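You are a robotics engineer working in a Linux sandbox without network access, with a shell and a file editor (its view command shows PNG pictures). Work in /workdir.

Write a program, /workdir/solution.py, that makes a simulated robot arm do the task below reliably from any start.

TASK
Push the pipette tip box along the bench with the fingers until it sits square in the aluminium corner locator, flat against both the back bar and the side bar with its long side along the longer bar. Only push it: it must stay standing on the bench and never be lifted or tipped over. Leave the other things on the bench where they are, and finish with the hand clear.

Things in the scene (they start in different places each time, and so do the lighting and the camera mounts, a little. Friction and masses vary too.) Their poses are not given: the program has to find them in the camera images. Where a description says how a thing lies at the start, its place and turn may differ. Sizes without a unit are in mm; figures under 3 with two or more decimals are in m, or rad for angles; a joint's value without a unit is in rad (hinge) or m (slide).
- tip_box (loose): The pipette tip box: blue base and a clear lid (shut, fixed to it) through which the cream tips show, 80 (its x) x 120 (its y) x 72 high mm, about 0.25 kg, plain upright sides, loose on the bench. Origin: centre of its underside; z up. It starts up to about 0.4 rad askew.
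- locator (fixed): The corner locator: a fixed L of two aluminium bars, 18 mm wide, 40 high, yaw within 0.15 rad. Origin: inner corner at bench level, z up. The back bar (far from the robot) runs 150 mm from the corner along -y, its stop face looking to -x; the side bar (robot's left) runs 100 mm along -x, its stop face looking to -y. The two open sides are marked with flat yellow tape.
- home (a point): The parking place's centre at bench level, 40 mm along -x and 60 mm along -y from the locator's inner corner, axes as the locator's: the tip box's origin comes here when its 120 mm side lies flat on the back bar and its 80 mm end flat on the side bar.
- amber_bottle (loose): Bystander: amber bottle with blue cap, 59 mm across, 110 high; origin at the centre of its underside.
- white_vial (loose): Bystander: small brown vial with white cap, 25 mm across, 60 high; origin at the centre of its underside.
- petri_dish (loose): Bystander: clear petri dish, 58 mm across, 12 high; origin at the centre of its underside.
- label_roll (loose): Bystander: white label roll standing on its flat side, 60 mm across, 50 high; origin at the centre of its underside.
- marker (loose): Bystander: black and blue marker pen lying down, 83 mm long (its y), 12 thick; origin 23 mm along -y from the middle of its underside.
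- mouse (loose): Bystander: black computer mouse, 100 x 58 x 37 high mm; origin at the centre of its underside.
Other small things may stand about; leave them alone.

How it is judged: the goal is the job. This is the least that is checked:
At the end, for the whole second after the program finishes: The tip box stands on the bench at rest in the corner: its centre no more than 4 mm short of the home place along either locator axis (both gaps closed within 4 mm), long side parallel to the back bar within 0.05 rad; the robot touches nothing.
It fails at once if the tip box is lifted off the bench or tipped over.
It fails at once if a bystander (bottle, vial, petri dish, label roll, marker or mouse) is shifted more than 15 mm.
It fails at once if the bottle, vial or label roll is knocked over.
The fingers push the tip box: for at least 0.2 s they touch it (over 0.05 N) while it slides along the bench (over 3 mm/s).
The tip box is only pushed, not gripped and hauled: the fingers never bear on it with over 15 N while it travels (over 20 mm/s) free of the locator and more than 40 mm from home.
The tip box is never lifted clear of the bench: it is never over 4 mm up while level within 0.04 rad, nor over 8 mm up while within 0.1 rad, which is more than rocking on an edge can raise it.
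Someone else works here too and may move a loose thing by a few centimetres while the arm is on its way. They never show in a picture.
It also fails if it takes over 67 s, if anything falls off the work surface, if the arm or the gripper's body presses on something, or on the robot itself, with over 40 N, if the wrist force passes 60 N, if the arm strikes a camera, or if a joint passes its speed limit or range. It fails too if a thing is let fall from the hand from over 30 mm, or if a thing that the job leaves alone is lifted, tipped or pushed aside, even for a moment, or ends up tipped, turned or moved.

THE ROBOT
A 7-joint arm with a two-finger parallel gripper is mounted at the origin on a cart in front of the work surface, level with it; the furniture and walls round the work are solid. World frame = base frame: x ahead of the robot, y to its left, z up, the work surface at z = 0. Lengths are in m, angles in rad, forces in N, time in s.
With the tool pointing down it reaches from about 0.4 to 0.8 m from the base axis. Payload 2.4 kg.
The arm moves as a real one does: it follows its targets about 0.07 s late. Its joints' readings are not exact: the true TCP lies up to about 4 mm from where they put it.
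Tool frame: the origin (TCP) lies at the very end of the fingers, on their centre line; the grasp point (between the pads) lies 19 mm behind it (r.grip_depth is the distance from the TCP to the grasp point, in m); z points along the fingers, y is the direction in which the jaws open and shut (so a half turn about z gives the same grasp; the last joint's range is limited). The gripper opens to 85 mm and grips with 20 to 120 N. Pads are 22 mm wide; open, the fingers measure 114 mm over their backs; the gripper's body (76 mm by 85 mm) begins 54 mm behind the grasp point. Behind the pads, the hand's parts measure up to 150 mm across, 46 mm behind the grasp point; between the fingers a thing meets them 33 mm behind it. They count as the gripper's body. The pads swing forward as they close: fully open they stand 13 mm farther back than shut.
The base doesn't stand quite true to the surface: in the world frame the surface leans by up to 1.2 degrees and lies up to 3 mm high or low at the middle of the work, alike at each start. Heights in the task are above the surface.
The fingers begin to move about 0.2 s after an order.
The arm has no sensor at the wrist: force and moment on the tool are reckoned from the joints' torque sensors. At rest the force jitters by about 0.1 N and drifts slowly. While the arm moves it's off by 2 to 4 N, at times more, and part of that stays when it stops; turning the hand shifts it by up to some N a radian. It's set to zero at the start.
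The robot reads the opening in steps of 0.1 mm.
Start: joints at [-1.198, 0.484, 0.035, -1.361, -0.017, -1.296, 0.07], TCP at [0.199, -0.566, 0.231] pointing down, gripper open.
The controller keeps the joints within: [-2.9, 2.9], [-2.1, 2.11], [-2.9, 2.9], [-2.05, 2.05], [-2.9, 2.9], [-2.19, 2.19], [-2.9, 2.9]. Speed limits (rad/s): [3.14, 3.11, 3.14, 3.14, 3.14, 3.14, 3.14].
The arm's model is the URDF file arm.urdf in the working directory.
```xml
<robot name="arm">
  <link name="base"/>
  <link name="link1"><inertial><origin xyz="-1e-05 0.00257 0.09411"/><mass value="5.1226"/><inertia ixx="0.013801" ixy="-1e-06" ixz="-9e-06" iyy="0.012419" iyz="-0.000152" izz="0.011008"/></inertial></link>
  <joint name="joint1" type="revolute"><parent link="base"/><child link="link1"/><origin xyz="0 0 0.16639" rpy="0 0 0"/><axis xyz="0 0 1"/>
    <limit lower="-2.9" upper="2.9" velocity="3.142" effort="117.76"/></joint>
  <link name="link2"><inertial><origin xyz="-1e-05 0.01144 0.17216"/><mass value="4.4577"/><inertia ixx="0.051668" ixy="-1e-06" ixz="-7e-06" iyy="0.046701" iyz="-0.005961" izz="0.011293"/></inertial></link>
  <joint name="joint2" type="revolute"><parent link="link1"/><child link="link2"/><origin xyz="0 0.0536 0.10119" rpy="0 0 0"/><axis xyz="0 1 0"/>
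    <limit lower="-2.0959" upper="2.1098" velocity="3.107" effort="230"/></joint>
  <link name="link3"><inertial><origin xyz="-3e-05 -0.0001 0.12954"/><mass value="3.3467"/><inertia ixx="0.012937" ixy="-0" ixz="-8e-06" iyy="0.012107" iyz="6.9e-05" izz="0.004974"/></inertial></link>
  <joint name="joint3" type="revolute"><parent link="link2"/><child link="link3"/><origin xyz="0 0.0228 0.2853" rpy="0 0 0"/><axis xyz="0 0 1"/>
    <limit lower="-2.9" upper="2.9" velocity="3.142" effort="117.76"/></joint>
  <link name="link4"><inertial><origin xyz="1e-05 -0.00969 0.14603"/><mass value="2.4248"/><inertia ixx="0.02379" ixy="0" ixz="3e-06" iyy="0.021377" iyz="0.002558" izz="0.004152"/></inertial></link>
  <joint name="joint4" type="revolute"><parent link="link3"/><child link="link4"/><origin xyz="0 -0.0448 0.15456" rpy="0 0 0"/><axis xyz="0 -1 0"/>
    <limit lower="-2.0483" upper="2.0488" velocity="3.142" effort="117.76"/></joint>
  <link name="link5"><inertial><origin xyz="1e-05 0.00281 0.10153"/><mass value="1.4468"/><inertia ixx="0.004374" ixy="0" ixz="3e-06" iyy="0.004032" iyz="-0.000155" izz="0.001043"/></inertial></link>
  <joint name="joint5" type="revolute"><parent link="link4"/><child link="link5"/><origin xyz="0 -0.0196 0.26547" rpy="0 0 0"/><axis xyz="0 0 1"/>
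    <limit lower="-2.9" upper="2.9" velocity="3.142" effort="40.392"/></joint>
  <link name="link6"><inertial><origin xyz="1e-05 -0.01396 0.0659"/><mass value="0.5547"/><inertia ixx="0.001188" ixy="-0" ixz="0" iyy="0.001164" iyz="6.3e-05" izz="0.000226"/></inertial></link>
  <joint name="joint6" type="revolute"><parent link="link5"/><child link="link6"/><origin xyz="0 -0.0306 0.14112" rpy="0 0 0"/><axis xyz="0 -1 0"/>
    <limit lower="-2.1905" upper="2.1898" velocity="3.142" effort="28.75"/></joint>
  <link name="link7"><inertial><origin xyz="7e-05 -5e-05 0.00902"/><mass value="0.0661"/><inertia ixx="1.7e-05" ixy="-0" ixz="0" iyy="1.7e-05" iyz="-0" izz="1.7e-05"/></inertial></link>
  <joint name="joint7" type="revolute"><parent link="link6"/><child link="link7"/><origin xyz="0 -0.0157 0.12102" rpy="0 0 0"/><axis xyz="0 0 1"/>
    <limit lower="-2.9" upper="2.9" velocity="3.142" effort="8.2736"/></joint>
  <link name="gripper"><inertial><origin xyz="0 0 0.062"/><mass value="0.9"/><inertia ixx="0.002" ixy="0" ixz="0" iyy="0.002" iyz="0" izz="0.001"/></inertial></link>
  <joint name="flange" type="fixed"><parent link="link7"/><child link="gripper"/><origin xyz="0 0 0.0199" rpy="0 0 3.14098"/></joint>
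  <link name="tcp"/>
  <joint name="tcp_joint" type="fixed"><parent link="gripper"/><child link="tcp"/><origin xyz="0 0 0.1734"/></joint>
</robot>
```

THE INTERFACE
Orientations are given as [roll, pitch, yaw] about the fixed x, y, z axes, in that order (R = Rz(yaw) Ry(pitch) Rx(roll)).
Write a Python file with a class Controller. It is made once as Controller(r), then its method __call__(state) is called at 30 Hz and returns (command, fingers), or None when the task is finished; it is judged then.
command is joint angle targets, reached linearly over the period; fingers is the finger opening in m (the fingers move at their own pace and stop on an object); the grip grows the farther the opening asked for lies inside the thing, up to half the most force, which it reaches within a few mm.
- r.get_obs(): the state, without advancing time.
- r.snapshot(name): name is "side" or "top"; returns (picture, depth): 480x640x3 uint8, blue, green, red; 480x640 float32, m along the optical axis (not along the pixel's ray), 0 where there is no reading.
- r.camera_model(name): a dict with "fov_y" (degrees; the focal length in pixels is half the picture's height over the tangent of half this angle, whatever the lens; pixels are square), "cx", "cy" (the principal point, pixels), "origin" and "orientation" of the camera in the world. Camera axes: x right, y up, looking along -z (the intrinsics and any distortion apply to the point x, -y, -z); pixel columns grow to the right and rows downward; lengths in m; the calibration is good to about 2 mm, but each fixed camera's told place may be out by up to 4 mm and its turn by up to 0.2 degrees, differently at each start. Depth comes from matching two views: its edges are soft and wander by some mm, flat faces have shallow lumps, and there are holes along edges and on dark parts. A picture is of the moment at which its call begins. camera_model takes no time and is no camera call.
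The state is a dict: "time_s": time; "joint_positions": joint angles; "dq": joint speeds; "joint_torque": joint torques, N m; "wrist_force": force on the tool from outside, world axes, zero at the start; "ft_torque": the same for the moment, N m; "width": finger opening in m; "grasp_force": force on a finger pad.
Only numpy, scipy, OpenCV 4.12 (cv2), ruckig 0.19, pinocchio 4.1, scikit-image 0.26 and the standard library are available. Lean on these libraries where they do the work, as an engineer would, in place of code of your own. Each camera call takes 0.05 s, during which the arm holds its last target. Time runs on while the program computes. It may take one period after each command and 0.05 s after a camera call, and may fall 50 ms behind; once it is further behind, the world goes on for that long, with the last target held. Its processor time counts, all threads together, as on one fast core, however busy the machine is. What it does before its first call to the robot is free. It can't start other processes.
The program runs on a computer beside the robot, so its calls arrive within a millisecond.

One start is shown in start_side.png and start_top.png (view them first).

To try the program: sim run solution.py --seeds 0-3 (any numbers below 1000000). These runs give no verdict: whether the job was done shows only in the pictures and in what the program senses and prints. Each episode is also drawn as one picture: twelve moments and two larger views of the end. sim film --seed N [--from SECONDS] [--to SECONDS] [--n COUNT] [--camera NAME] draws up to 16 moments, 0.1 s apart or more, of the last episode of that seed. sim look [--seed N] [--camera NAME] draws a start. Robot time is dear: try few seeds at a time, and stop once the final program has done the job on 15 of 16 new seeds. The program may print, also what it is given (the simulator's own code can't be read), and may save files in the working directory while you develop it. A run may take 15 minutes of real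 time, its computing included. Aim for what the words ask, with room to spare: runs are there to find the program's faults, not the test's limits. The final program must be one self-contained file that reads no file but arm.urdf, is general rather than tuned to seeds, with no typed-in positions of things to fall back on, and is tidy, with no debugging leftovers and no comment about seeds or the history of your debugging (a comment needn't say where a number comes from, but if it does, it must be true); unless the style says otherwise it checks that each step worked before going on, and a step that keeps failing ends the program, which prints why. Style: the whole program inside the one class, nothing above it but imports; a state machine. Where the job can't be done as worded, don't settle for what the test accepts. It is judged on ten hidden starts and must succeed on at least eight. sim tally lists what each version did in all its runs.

View /workdir/start_side.png

View /workdir/start_top.png

```bash
cd /workdir; ls -la; sim --help; sim run --help; nproc; python3 -V
```

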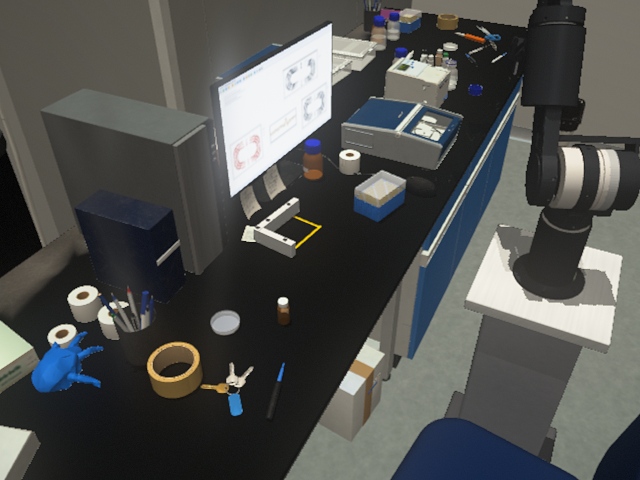

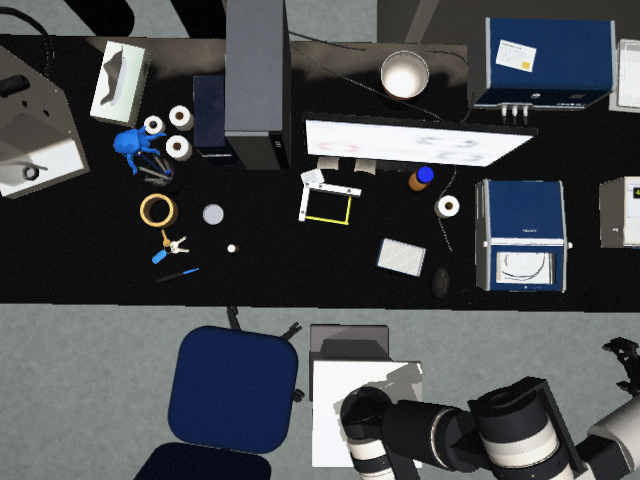

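```text
total 904
drwxr-xr-x  3 agent agent   4096 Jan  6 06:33 .
drwxr-xr-x 23 root  root    4096 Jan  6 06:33 ..
-rw-r--r--  1 agent agent   3470 Jan  1  1970 arm.urdf
drwxr-xr-x  2 agent agent   4096 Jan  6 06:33 pics
-rw-r--r--  1 agent agent 408844 Jan  1  1970 start_side.png
-rw-r--r--  1 agent agent 496755 Jan  1  1970 start_top.png
usage: sim [-h] {run,look,film,tally} ...

positional arguments:
  {run,look,film,tally}

options:
  -h, --help            show this help message and exit
usage: sim run [-h] [--seeds SEEDS] [--film] program

positional arguments:
  program

options:
  -h, --help     show this help message and exit
  --seeds SEEDS
  --film
4
Python 3.13.15
```

```bash
cd /workdir; mkdir -p data; cat > grab.py <<'E'
import numpy as np, pickle, os, glob
class Controller:
    def __init__(s, r):
        s.r=r
    def __call__(s, st):
        d={'st':st}
        for n in ('top','side'):
            d[n]=[s.r.snapshot(n) for _ in range(3)]
            d[n+'_m']=s.r.camera_model(n)
        k=len(glob.glob('/workdir/data/s*.pkl'))
        pickle.dump(d,open(f'/workdir/data/s{k}_{os.getpid()}.pkl','wb'))
        print(st, d['top_m'], d['side_m'], s.r.grip_depth, [a for a in dir(s.r) if a[0]!='_'])
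        return None
E
sim run grab.py --seeds 0-7; ls data pics; sim look --help; sim film --help
```

```text
seed 0: ran (1.6 s)
  peaks (forces smoothed over 0.04 s; joint_speed as a share of its limit): {'wrist_N': 0.02, 'joint_speed': 0.0}
  printed:
    {'time_s': 0.0, 'joint_positions': array([-1.19830457,  0.48550538,  0.03537583, -1.36186209, -0.01701065,
           -1.29652119,  0.07011066]), 'dq': array([-0.00101633, -0.00037867, -0.00083745,  0.00040768,  0.00074492,
            0.0011075 ,  0.00051653]), 'joint_torque': array([-1.65632264e-02, -3.45985020e+01, -1.46471243e+00,  1.42899537e+01,
           -6.17142420e-01,  1.95382177e-02,  5.34121073e-03]), 'wrist_force': array([0., 0., 0.]), 'ft_torque': array([-0.0029748 , -0.00192421, -0.00447456]), 'grasp_force': 0.0, 'width': 0.085408} {'fov_y': 56.34727999877051, 'cx': 321.6455660225959, 'cy': 236.24963088377504, 'origin': array([0.41515673, 0.15065211, 1.34242063]), 'orientation': array([ 0.09000803,  0.01046837, -1.56673637])} {'fov_y': 45.19326737557215, 'cx': 323.01100784967525, 'cy': 238.17664425677816, 'origin': array([0.00233737, 1.10118988, 0.86618545]), 'orientation': array([ 0.92012207,  0.01229317, -2.66341589])} 0.0187 ['PlanningError', 'camera_model', 'get_obs', 'grip_depth', 'snapshot']
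seed 1: ran (1.6 s)
  peaks (forces smoothed over 0.04 s; joint_speed as a share of its limit): {'wrist_N': 0.02, 'joint_speed': 0.0}
  printed:
    {'time_s': 0.0, 'joint_positions': array([-1.19829776,  0.48551163,  0.03536632, -1.36186887, -0.01700872,
           -1.29650315,  0.07009718]), 'dq': array([-8.63344373e-04,  9.84690337e-06,  1.15849751e-03,  1.31271724e-03,
            8.76240725e-04,  3.13408367e-04,  8.16253408e-04]), 'joint_torque': array([-1.57790705e-02, -3.45926672e+01, -1.46190740e+00,  1.42968995e+01,
           -6.11944797e-01,  2.17792145e-02,  5.24985244e-03]), 'wrist_force': array([0., 0., 0.]), 'ft_torque': array([ 0.00441555, -0.01010256,  0.00298895]), 'grasp_force': 0.0, 'width': 0.085408} {'fov_y': 56.34727999877051, 'cx': 321.6455660225959, 'cy': 236.24963088377504, 'origin': array([0.41738517, 0.13924328, 1.33936767]), 'orientation': array([ 0.06506206,  0.00571842, -1.59014106])} {'fov_y': 45.19326737557215, 'cx': 323.01100784967525, 'cy': 238.17664425677816, 'origin': array([0.0200284 , 1.10610619, 0.88908379]), 'orientation': array([ 0.90157457,  0.00585647, -2.68016517])} 0.0187 ['PlanningError', 'camera_model', 'get_obs', 'grip_depth', 'snapshot']
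seed 2: ran (1.6 s)
  peaks (forces smoothed over 0.04 s; joint_speed as a share of its limit): {'wrist_N': 0.02, 'joint_speed': 0.0}
  printed:
    {'time_s': 0.0, 'joint_positions': array([-1.19828858,  0.48551187,  0.0353707 , -1.36186272, -0.01701614,
           -1.29649768,  0.07010173]), 'dq': array([ 0.00068198,  0.00042725,  0.00065591, -0.000355  ,  0.0007471 ,
           -0.00022039,  0.00049287]), 'joint_torque': array([-1.66684896e-02, -3.45980229e+01, -1.47062806e+00,  1.42898901e+01,
           -6.15543897e-01,  1.99342217e-02, -9.70117780e-04]), 'wrist_force': array([0., 0., 0.]), 'ft_torque': array([ 0.00111204,  0.00580158, -0.00315976]), 'grasp_force': 0.0, 'width': 0.085408} {'fov_y': 56.34727999877051, 'cx': 321.6455660225959, 'cy': 236.24963088377504, 'origin': array([0.402095  , 0.13234607, 1.36602938]), 'orientation': array([ 0.08540792,  0.01721524, -1.59991717])} {'fov_y': 45.19326737557215, 'cx': 323.01100784967525, 'cy': 238.17664425677816, 'origin': array([0.02451599, 1.09988716, 0.88370758]), 'orientation': array([ 0.90433414,  0.01986297, -2.65688137])} 0.0187 ['PlanningError', 'camera_model', 'get_obs', 'grip_depth', 'snapshot']
seed 3: ran (1.6 s)
  peaks (forces smoothed over 0.04 s; joint_speed as a share of its limit): {'wrist_N': 0.02, 'joint_speed': 0.0}
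  printed:
    {'time_s': 0.0, 'joint_positions': array([-1.19829519,  0.48551064,  0.03536389, -1.3618635 , -0.01699954,
           -1.29650674,  0.07010388]), 'dq': array([ 0.0001359 ,  0.00063373, -0.00017749, -0.00011142,  0.00024025,
           -0.00111723,  0.00035644]), 'joint_torque': array([-1.07445812e-02, -3.45955312e+01, -1.46758175e+00,  1.42845613e+01,
           -6.15695593e-01,  2.33209235e-02,  6.46761362e-03]), 'wrist_force': array([0., 0., 0.]), 'ft_torque': array([-0.00293874, -0.00408538, -0.00624725]), 'grasp_force': 0.0, 'width': 0.085408} {'fov_y': 56.34727999877051, 'cx': 321.6455660225959, 'cy': 236.24963088377504, 'origin': array([0.41754417, 0.13185373, 1.3612508 ]), 'orientation': array([ 0.07267966,  0.01695967, -1.58344051])} {'fov_y': 45.19326737557215, 'cx': 323.01100784967525, 'cy': 238.17664425677816, 'origin': array([0.00209658, 1.09658177, 0.88017447]), 'orientation': array([ 0.900086 , -0.0232076, -2.613909 ])} 0.0187 ['PlanningError', 'camera_model', 'get_obs', 'grip_depth', 'snapshot']
seed 4: ran (1.6 s)
  peaks (forces smoothed over 0.04 s; joint_speed as a share of its limit): {'wrist_N': 0.02, 'joint_speed': 0.0}
  printed:
    {'time_s': 0.0, 'joint_positions': array([-1.19829615,  0.48551192,  0.03536878, -1.36185803, -0.0170073 ,
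           -1.29650721,  0.07008908]), 'dq': array([-0.00027264, -0.00040997, -0.00045132,  0.00065441,  0.00064149,
           -0.00069025,  0.00035373]), 'joint_torque': array([-1.45745471e-02, -3.46027451e+01, -1.46971399e+00,  1.42909601e+01,
           -6.18349945e-01,  2.76157021e-02, -2.38361298e-03]), 'wrist_force': array([0., 0., 0.]), 'ft_torque': array([ 0.01160375, -0.0083343 ,  0.0124611 ]), 'grasp_force': 0.0, 'width': 0.085408} {'fov_y': 56.34727999877051, 'cx': 321.6455660225959, 'cy': 236.24963088377504, 'origin': array([0.41914685, 0.13777179, 1.33680847]), 'orientation': array([ 0.09178658,  0.00634664, -1.60234533])} {'fov_y': 45.19326737557215, 'cx': 323.01100784967525, 'cy': 238.17664425677816, 'origin': array([0.00914194, 1.10805831, 0.88969234]), 'orientation': array([ 0.91874447, -0.02083428, -2.63224703])} 0.0187 ['PlanningError', 'camera_model', 'get_obs', 'grip_depth', 'snapshot']
seed 5: ran (1.6 s)
  peaks (forces smoothed over 0.04 s; joint_speed as a share of its limit): {'wrist_N': 0.02, 'joint_speed': 0.0}
  printed:
    {'time_s': 0.0, 'joint_positions': array([-1.19829468,  0.48550469,  0.03536701, -1.36187389, -0.017006  ,
           -1.29651578,  0.07008701]), 'dq': array([-0.00048329, -0.00087275,  0.00034709,  0.00039137,  0.00070139,
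           -0.00180014, -0.00025282]), 'joint_torque': array([-1.21408397e-02, -3.46041623e+01, -1.46436625e+00,  1.42818756e+01,
           -6.19402860e-01,  1.84851425e-02,  7.72233072e-03]), 'wrist_force': array([0., 0., 0.]), 'ft_torque': array([-0.00098065,  0.00262489,  0.00420773]), 'grasp_force': 0.0, 'width': 0.085408} {'fov_y': 56.34727999877051, 'cx': 321.6455660225959, 'cy': 236.24963088377504, 'origin': array([0.39314942, 0.13795416, 1.36642083]), 'orientation': array([ 0.09727959,  0.01030303, -1.58930488])} {'fov_y': 45.19326737557215, 'cx': 323.01100784967525, 'cy': 238.17664425677816, 'origin': array([0.03197453, 1.09629762, 0.87364584]), 'orientation': array([ 0.89362856,  0.01686102, -2.67473927])} 0.0187 ['PlanningError', 'camera_model', 'get_obs', 'grip_depth', 'snapshot']
seed 6: ran (1.6 s)
  peaks (forces smoothed over 0.04 s; joint_speed as a share of its limit): {'wrist_N': 0.02, 'joint_speed': 0.0}
  printed:
    {'time_s': 0.0, 'joint_positions': array([-1.19830519,  0.48550357,  0.03536676, -1.36186642, -0.01701841,
           -1.29649886,  0.07009881]), 'dq': array([ 9.88030197e-05, -4.91871884e-04, -3.04881098e-04,  7.31794744e-04,
            4.53178323e-04, -7.54168056e-04,  4.52801057e-04]), 'joint_torque': array([-9.62629874e-03, -3.45929695e+01, -1.46446342e+00,  1.42910004e+01,
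           -6.21981138e-01,  2.29250955e-02,  1.17606380e-03]), 'wrist_force': array([0., 0., 0.]), 'ft_torque': array([0.005105  , 0.00185776, 0.00236773]), 'grasp_force': 0.0, 'width': 0.085408} {'fov_y': 56.34727999877051, 'cx': 321.6455660225959, 'cy': 236.24963088377504, 'origin': array([0.40180896, 0.11873968, 1.36558883]), 'orientation': array([ 0.08353121,  0.01606713, -1.54780807])} {'fov_y': 45.19326737557215, 'cx': 323.01100784967525, 'cy': 238.17664425677816, 'origin': array([0.006168  , 1.09397351, 0.8887155 ]), 'orientation': array([ 8.90587469e-01, -3.53260646e-04, -2.63746523e+00])} 0.0187 ['PlanningError', 'camera_model', 'get_obs', 'grip_depth', 'snapshot']
seed 7: ran (1.6 s)
  peaks (forces smoothed over 0.04 s; joint_speed as a share of its limit): {'wrist_N': 0.02, 'joint_speed': 0.0}
  printed:
    {'time_s': 0.0, 'joint_positions': array([-1.19830269,  0.48551215,  0.03536531, -1.36187651, -0.01700724,
           -1.29651357,  0.07009845]), 'dq': array([ 7.71937608e-05,  1.46427386e-04,  8.87482000e-04, -1.91880333e-04,
            6.25761058e-04, -7.14082221e-05, -3.80357588e-05]), 'joint_torque': array([-4.59066321e-03, -3.46020688e+01, -1.47416770e+00,  1.42964000e+01,
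           -6.18778957e-01,  1.32651437e-02,  5.77006092e-03]), 'wrist_force': array([0., 0., 0.]), 'ft_torque': array([-0.00623154,  0.00417317,  0.01130537]), 'grasp_force': 0.0, 'width': 0.085408} {'fov_y': 56.34727999877051, 'cx': 321.6455660225959, 'cy': 236.24963088377504, 'origin': array([0.41918111, 0.1492721 , 1.3356816 ]), 'orientation': array([ 0.07035592, -0.01387086, -1.58729543])} {'fov_y': 45.19326737557215, 'cx': 323.01100784967525, 'cy': 238.17664425677816, 'origin': array([0.00457572, 1.08114763, 0.8589582 ]), 'orientation': array([ 0.91768985, -0.01779155, -2.62634596])} 0.0187 ['PlanningError', 'camera_model', 'get_obs', 'grip_depth', 'snapshot']
8 run
data:
s0_937.pkl
s1_940.pkl
s2_942.pkl
s3_938.pkl
s4_976.pkl
s5_979.pkl
s6_982.pkl
s7_985.pkl

pics:
usage: sim look [-h] [--seed SEED] [--camera CAMERA]

options:
  -h, --help       show this help message and exit
  --seed SEED
  --camera CAMERA
usage: sim film [-h] [--seed SEED] [--from START] [--to STOP] [--n N]
                [--camera CAMERA]

options:
  -h, --help       show this help message and exit
  --seed SEED
  --from START
  --to STOP
  --n N
  --camera CAMERA
```

```bash
cd /workdir; cat > v.py <<'E'
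import numpy as np, pickle, glob, cv2
from scipy.spatial.transform import Rotation as R
def cloud(dep,m):
    f=240/np.tan(np.radians(m['fov_y'])/2)
    v,u=np.mgrid[:480,:640]
    P=np.stack([(u-m['cx'])/f*dep,-(v-m['cy'])/f*dep,-dep],-1)
    return P@R.from_euler('xyz',m['orientation']).as_matrix().T+m['origin']
F=sorted(glob.glob('data/s*.pkl'))
if __name__=='__main__':
  rows=[];rs=[]
  for f in F:
    d=pickle.load(open(f,'rb'))
    im,dep=d['top'][0]
    P=cloud(dep,d['top_m'])
    h=cv2.applyColorMap(np.clip((P[...,2]+.02)/.14*255,0,255).astype(np.uint8),cv2.COLORMAP_TURBO);h[dep==0]=0
    c=(slice(130,330),slice(250,500))
    rows.append(cv2.resize(np.hstack([im[c],h[c]]),None,fx=2,fy=2,interpolation=cv2.INTER_NEAREST))
    im,dep=d['side'][0]
    P=cloud(dep,d['side_m'])
    h=cv2.applyColorMap(np.clip((P[...,2]+.02)/.14*255,0,255).astype(np.uint8),cv2.COLORMAP_TURBO);h[dep==0]=0
    c=(slice(110,310),slice(210,460))
    rs.append(cv2.resize(np.hstack([im[c],h[c]]),None,fx=2,fy=2,interpolation=cv2.INTER_NEAREST))
  cv2.imwrite('t.png',np.hstack([np.vstack(rows[:4]),np.vstack(rows[4:])]))
  cv2.imwrite('s.png',np.hstack([np.vstack(rs[:4]),np.vstack(rs[4:])]))
E
python3 v.py
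```

View /workdir/t.png

View /workdir/s.png

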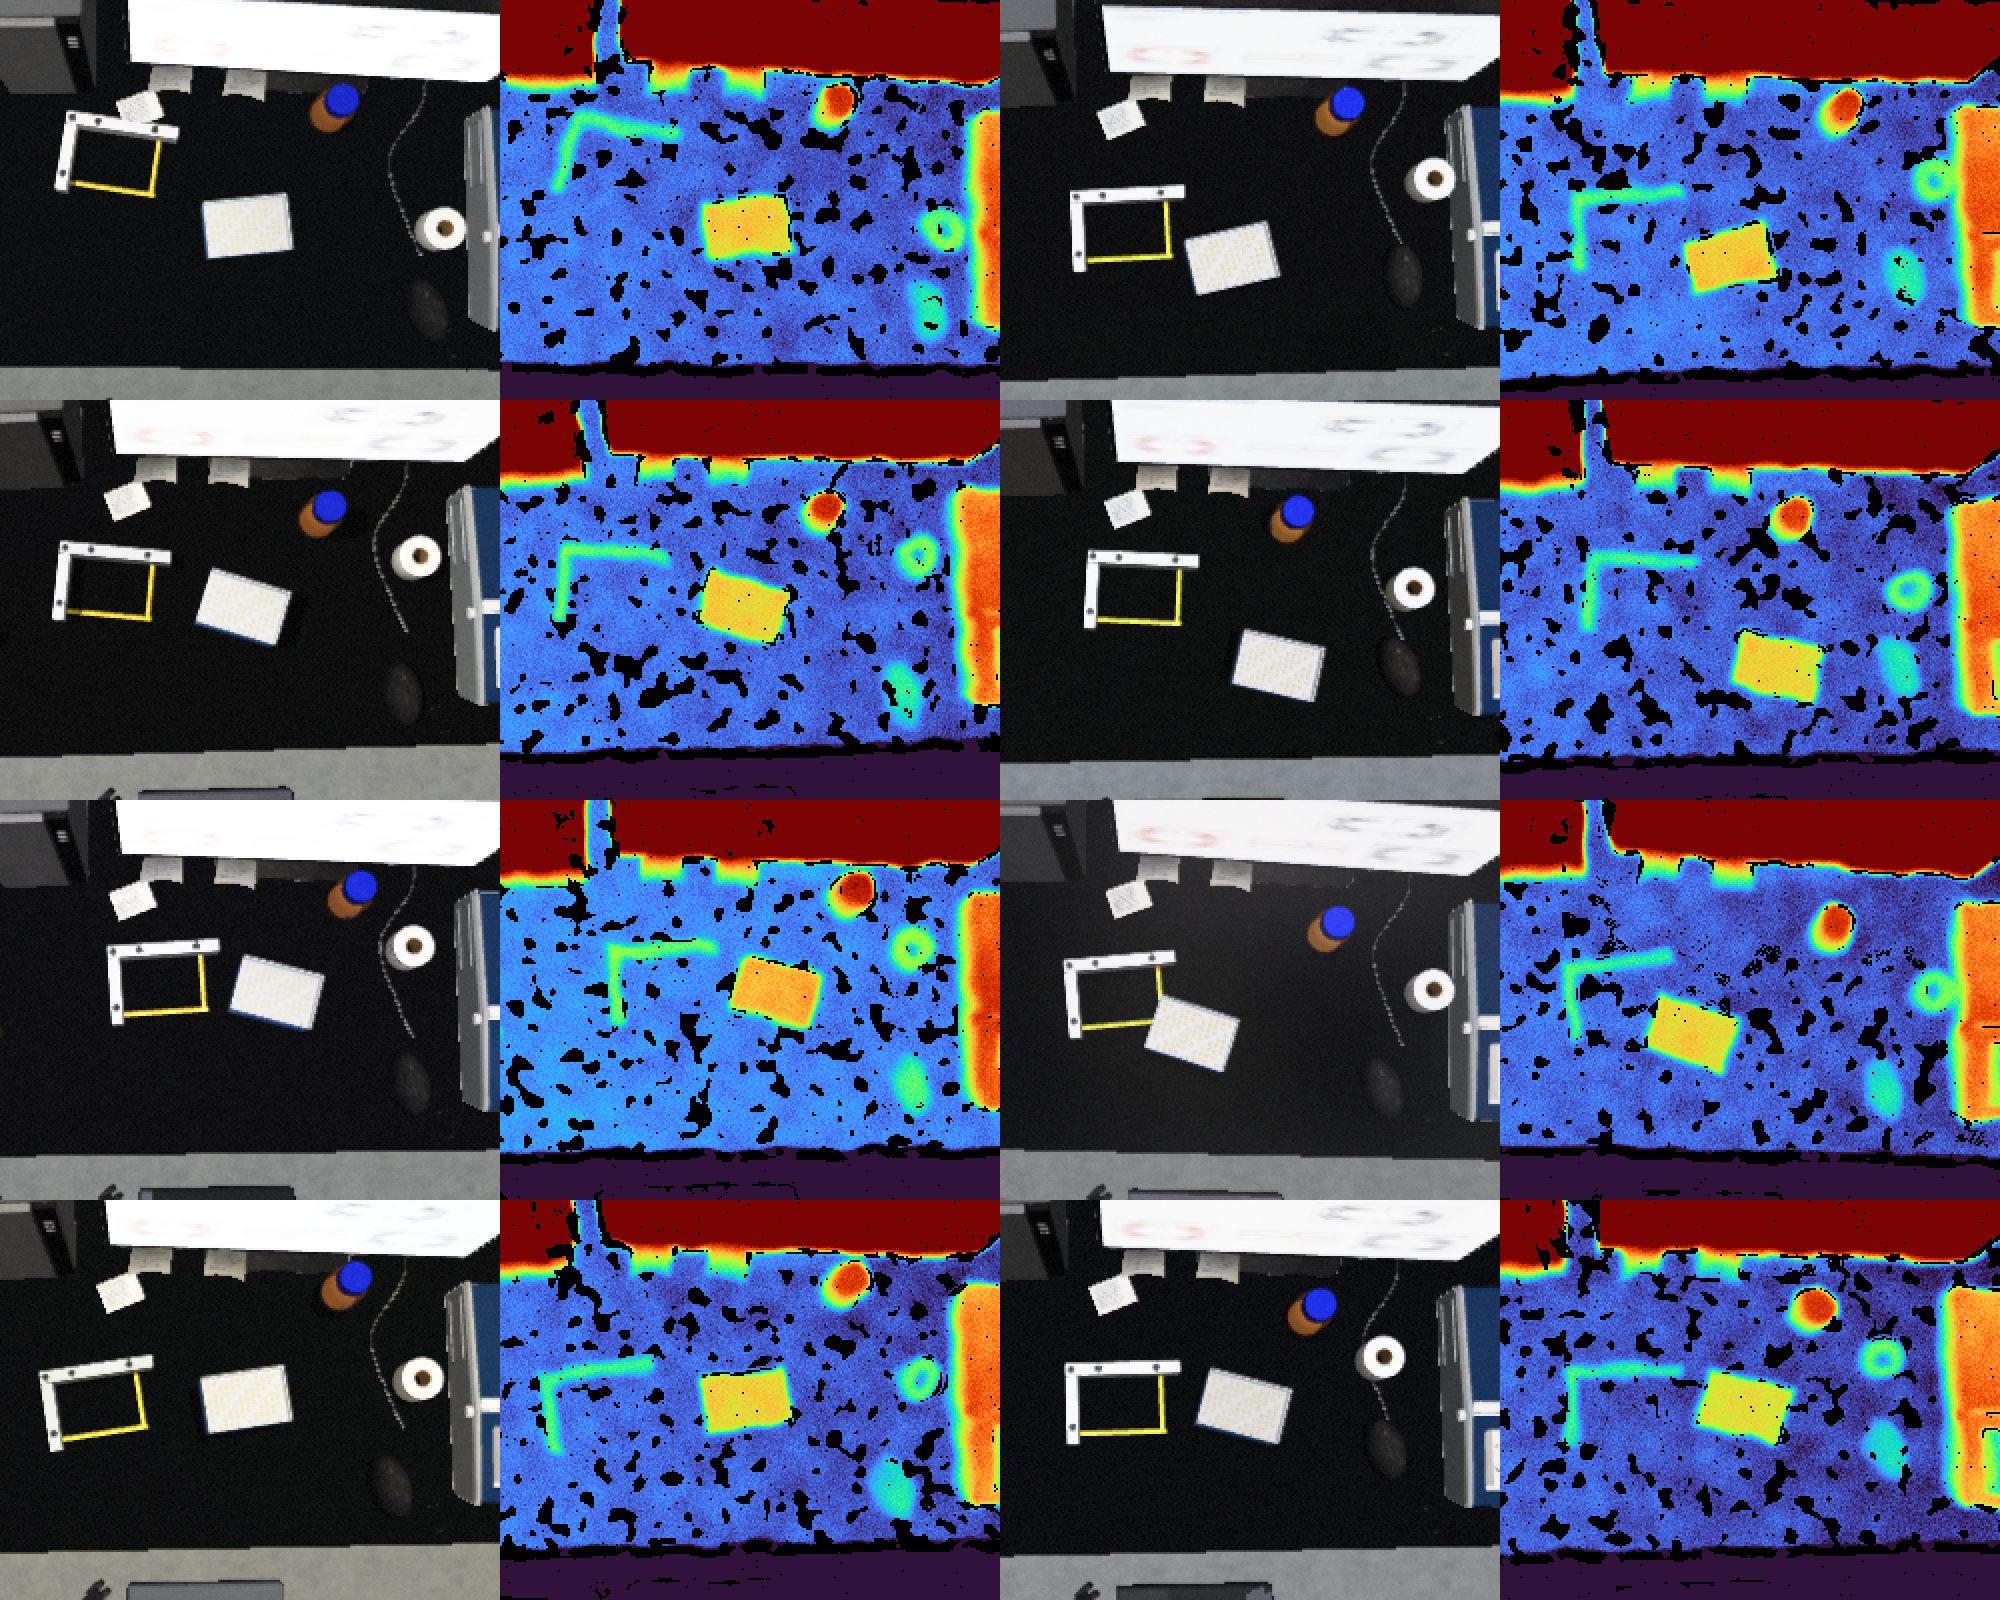

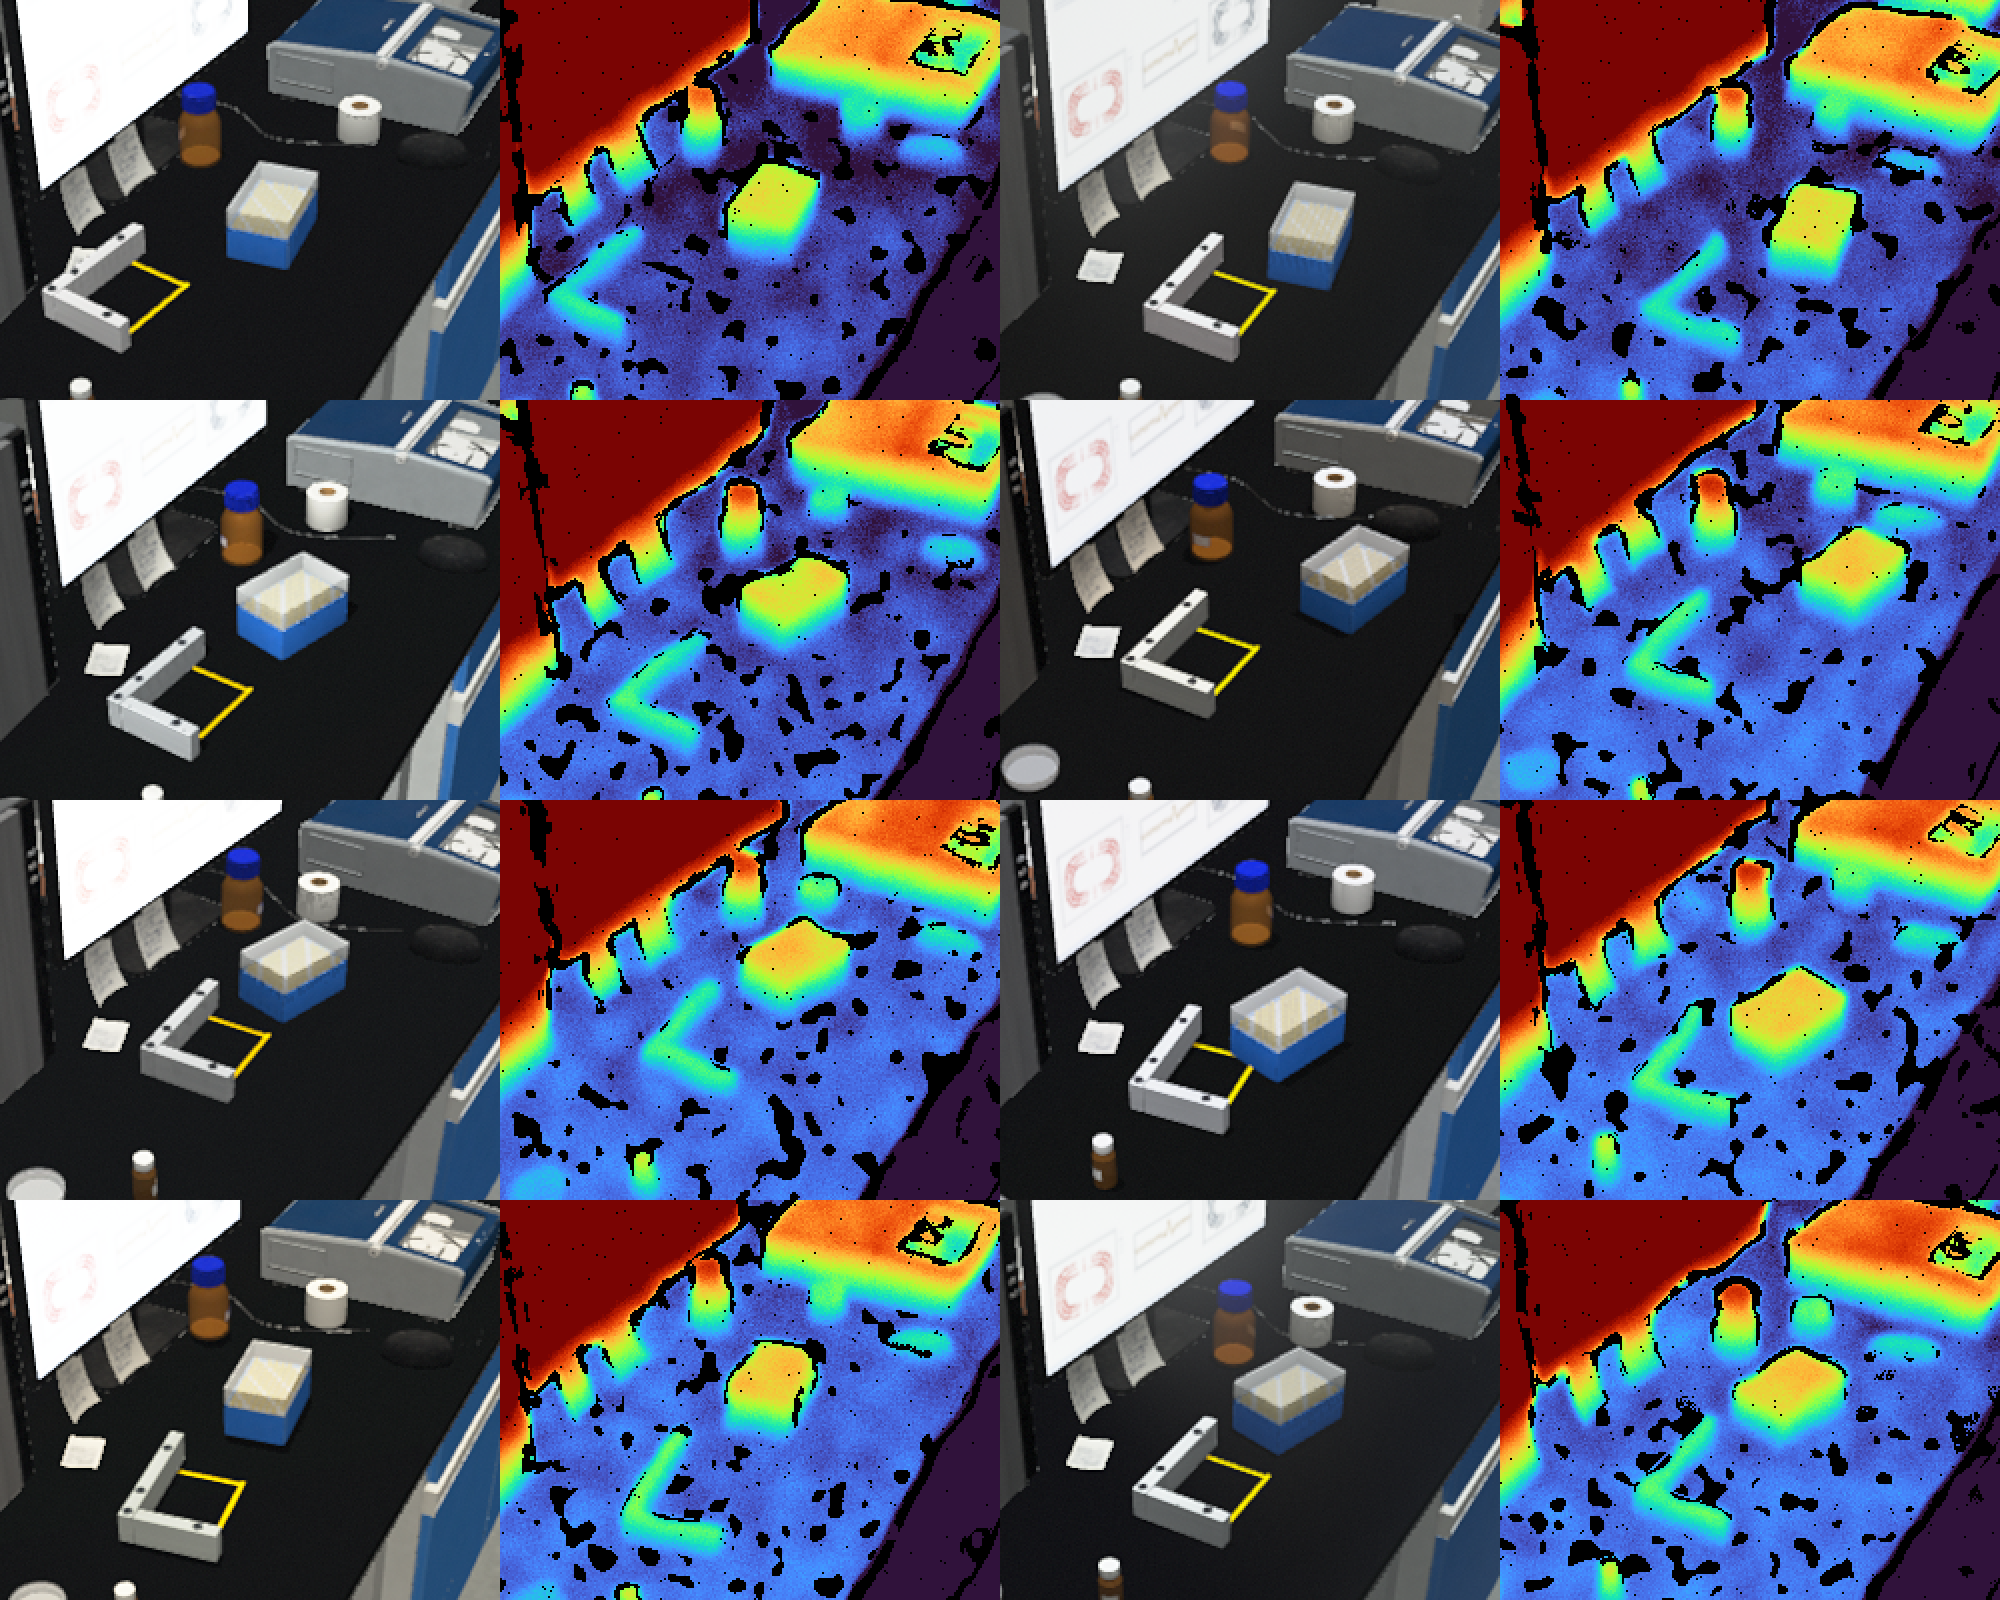

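```bash
cd /workdir; cat > v2.py <<'E'
from v import *
import matplotlib; matplotlib.use('Agg'); import matplotlib.pyplot as plt
E
python3 -c "import matplotlib" ; cat > v2.py <<'E'
from v import *
d=pickle.load(open(F[0],'rb'))
H=np.full((500,700),-.05)
for n in('top','side'):
  P=cloud(d[n][0][1],d[n+'_m'])[d[n][0][1]>0]
  i=((1.0-P[:,0])/.0025+.5).astype(int); j=((.8-P[:,1])/.0025+.5).astype(int)
  ok=(i>=0)&(i<500)&(j>=0)&(j<700)
  np.maximum.at(H,(i[ok],j[ok]),P[ok,2])
h=cv2.applyColorMap(np.clip((H+.05)/.6*255,0,255).astype(np.uint8),cv2.COLORMAP_TURBO)
h=cv2.resize(h,None,fx=2,fy=2,interpolation=0)
for x in np.arange(-.2,1.01,.1):
  i=int((1-x)/.00125); cv2.line(h,(0,i),(1400,i),(255,255,255),1); cv2.putText(h,'%.1f'%x,(0,i),0,.5,(255,255,255))
for y in np.arange(-.9,.81,.1):
  i=int((.8-y)/.00125); cv2.line(h,(i,0),(i,1000),(255,255,255),1); cv2.putText(h,'%.1f'%y,(i,990),0,.5,(255,255,255))
cv2.imwrite('h.png',h)
for f in F:
  d=pickle.load(open(f,'rb'))
  for n in('top','side'):
    P=cloud(d[n][0][1],d[n+'_m'])[d[n][0][1]>0]
    Q=P[(P[:,0]>.33)&(P[:,0]<.7)&(abs(P[:,1]-.1)<.45)&(abs(P[:,2])<.025)]
    for t in (.012,.008,.006,.006):
      A=np.c_[Q[:,0]-.5,Q[:,1],np.ones(len(Q))];c=np.linalg.lstsq(A,Q[:,2])[0];r=Q[:,2]-A@c;Q=Q[abs(r)<t]
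    print(n,c.round(4),r.std().round(4),end=' ')
  a,b=d['top'][0][1],d['top'][1][1];ok=(a>0)&(b>0);print(np.median(abs(a-b)[ok]))
d=pickle.load(open(F[0],'rb'));d2=pickle.load(open(F[5],'rb'))
cv2.imwrite('z.png',np.vstack([cv2.resize(d['top'][0][0][165:275,265:410],None,fx=8,fy=8,interpolation=0),cv2.resize(d2['top'][0][0][190:280,265:410],None,fx=8,fy=8,interpolation=0)]))
E
python3 v2.py
```

View /workdir/h.png

View /workdir/z.png

```text
top [-0.0067  0.0121 -0.0031] 0.0029 side [-0.0099  0.0143 -0.0123] 0.0027 0.0036572218
top [-0.0062  0.0143 -0.0024] 0.0029 side [-0.0049  0.0153 -0.0079] 0.0027 0.0037114024
top [-0.0063  0.0089  0.0043] 0.0028 side [-0.0056  0.0062 -0.0025] 0.0026 0.0036836863
top [-0.0067  0.0133 -0.0041] 0.0028 side [-0.0063  0.0107 -0.0025] 0.0027 0.0035955906
top [-0.0099  0.012  -0.0021] 0.0028 side [-0.0139  0.0153 -0.0096] 0.0027 0.00365901
top [-0.0053  0.0109 -0.0051] 0.0029 side [-0.0054  0.0128 -0.0046] 0.0027 0.0037745237
top [-0.0046  0.0106 -0.0051] 0.0029 side [-0.0032  0.0111 -0.0026] 0.0027 0.0037682056
top [ 0.0004  0.0118 -0.0078] 0.0028 side [-0.0072  0.0115 -0.0024] 0.0026 0.0036014318
Traceback (most recent call last):
  File "<string>", line 1, in <module>
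    import matplotlib
ModuleNotFoundError: No module named 'matplotlib'
```

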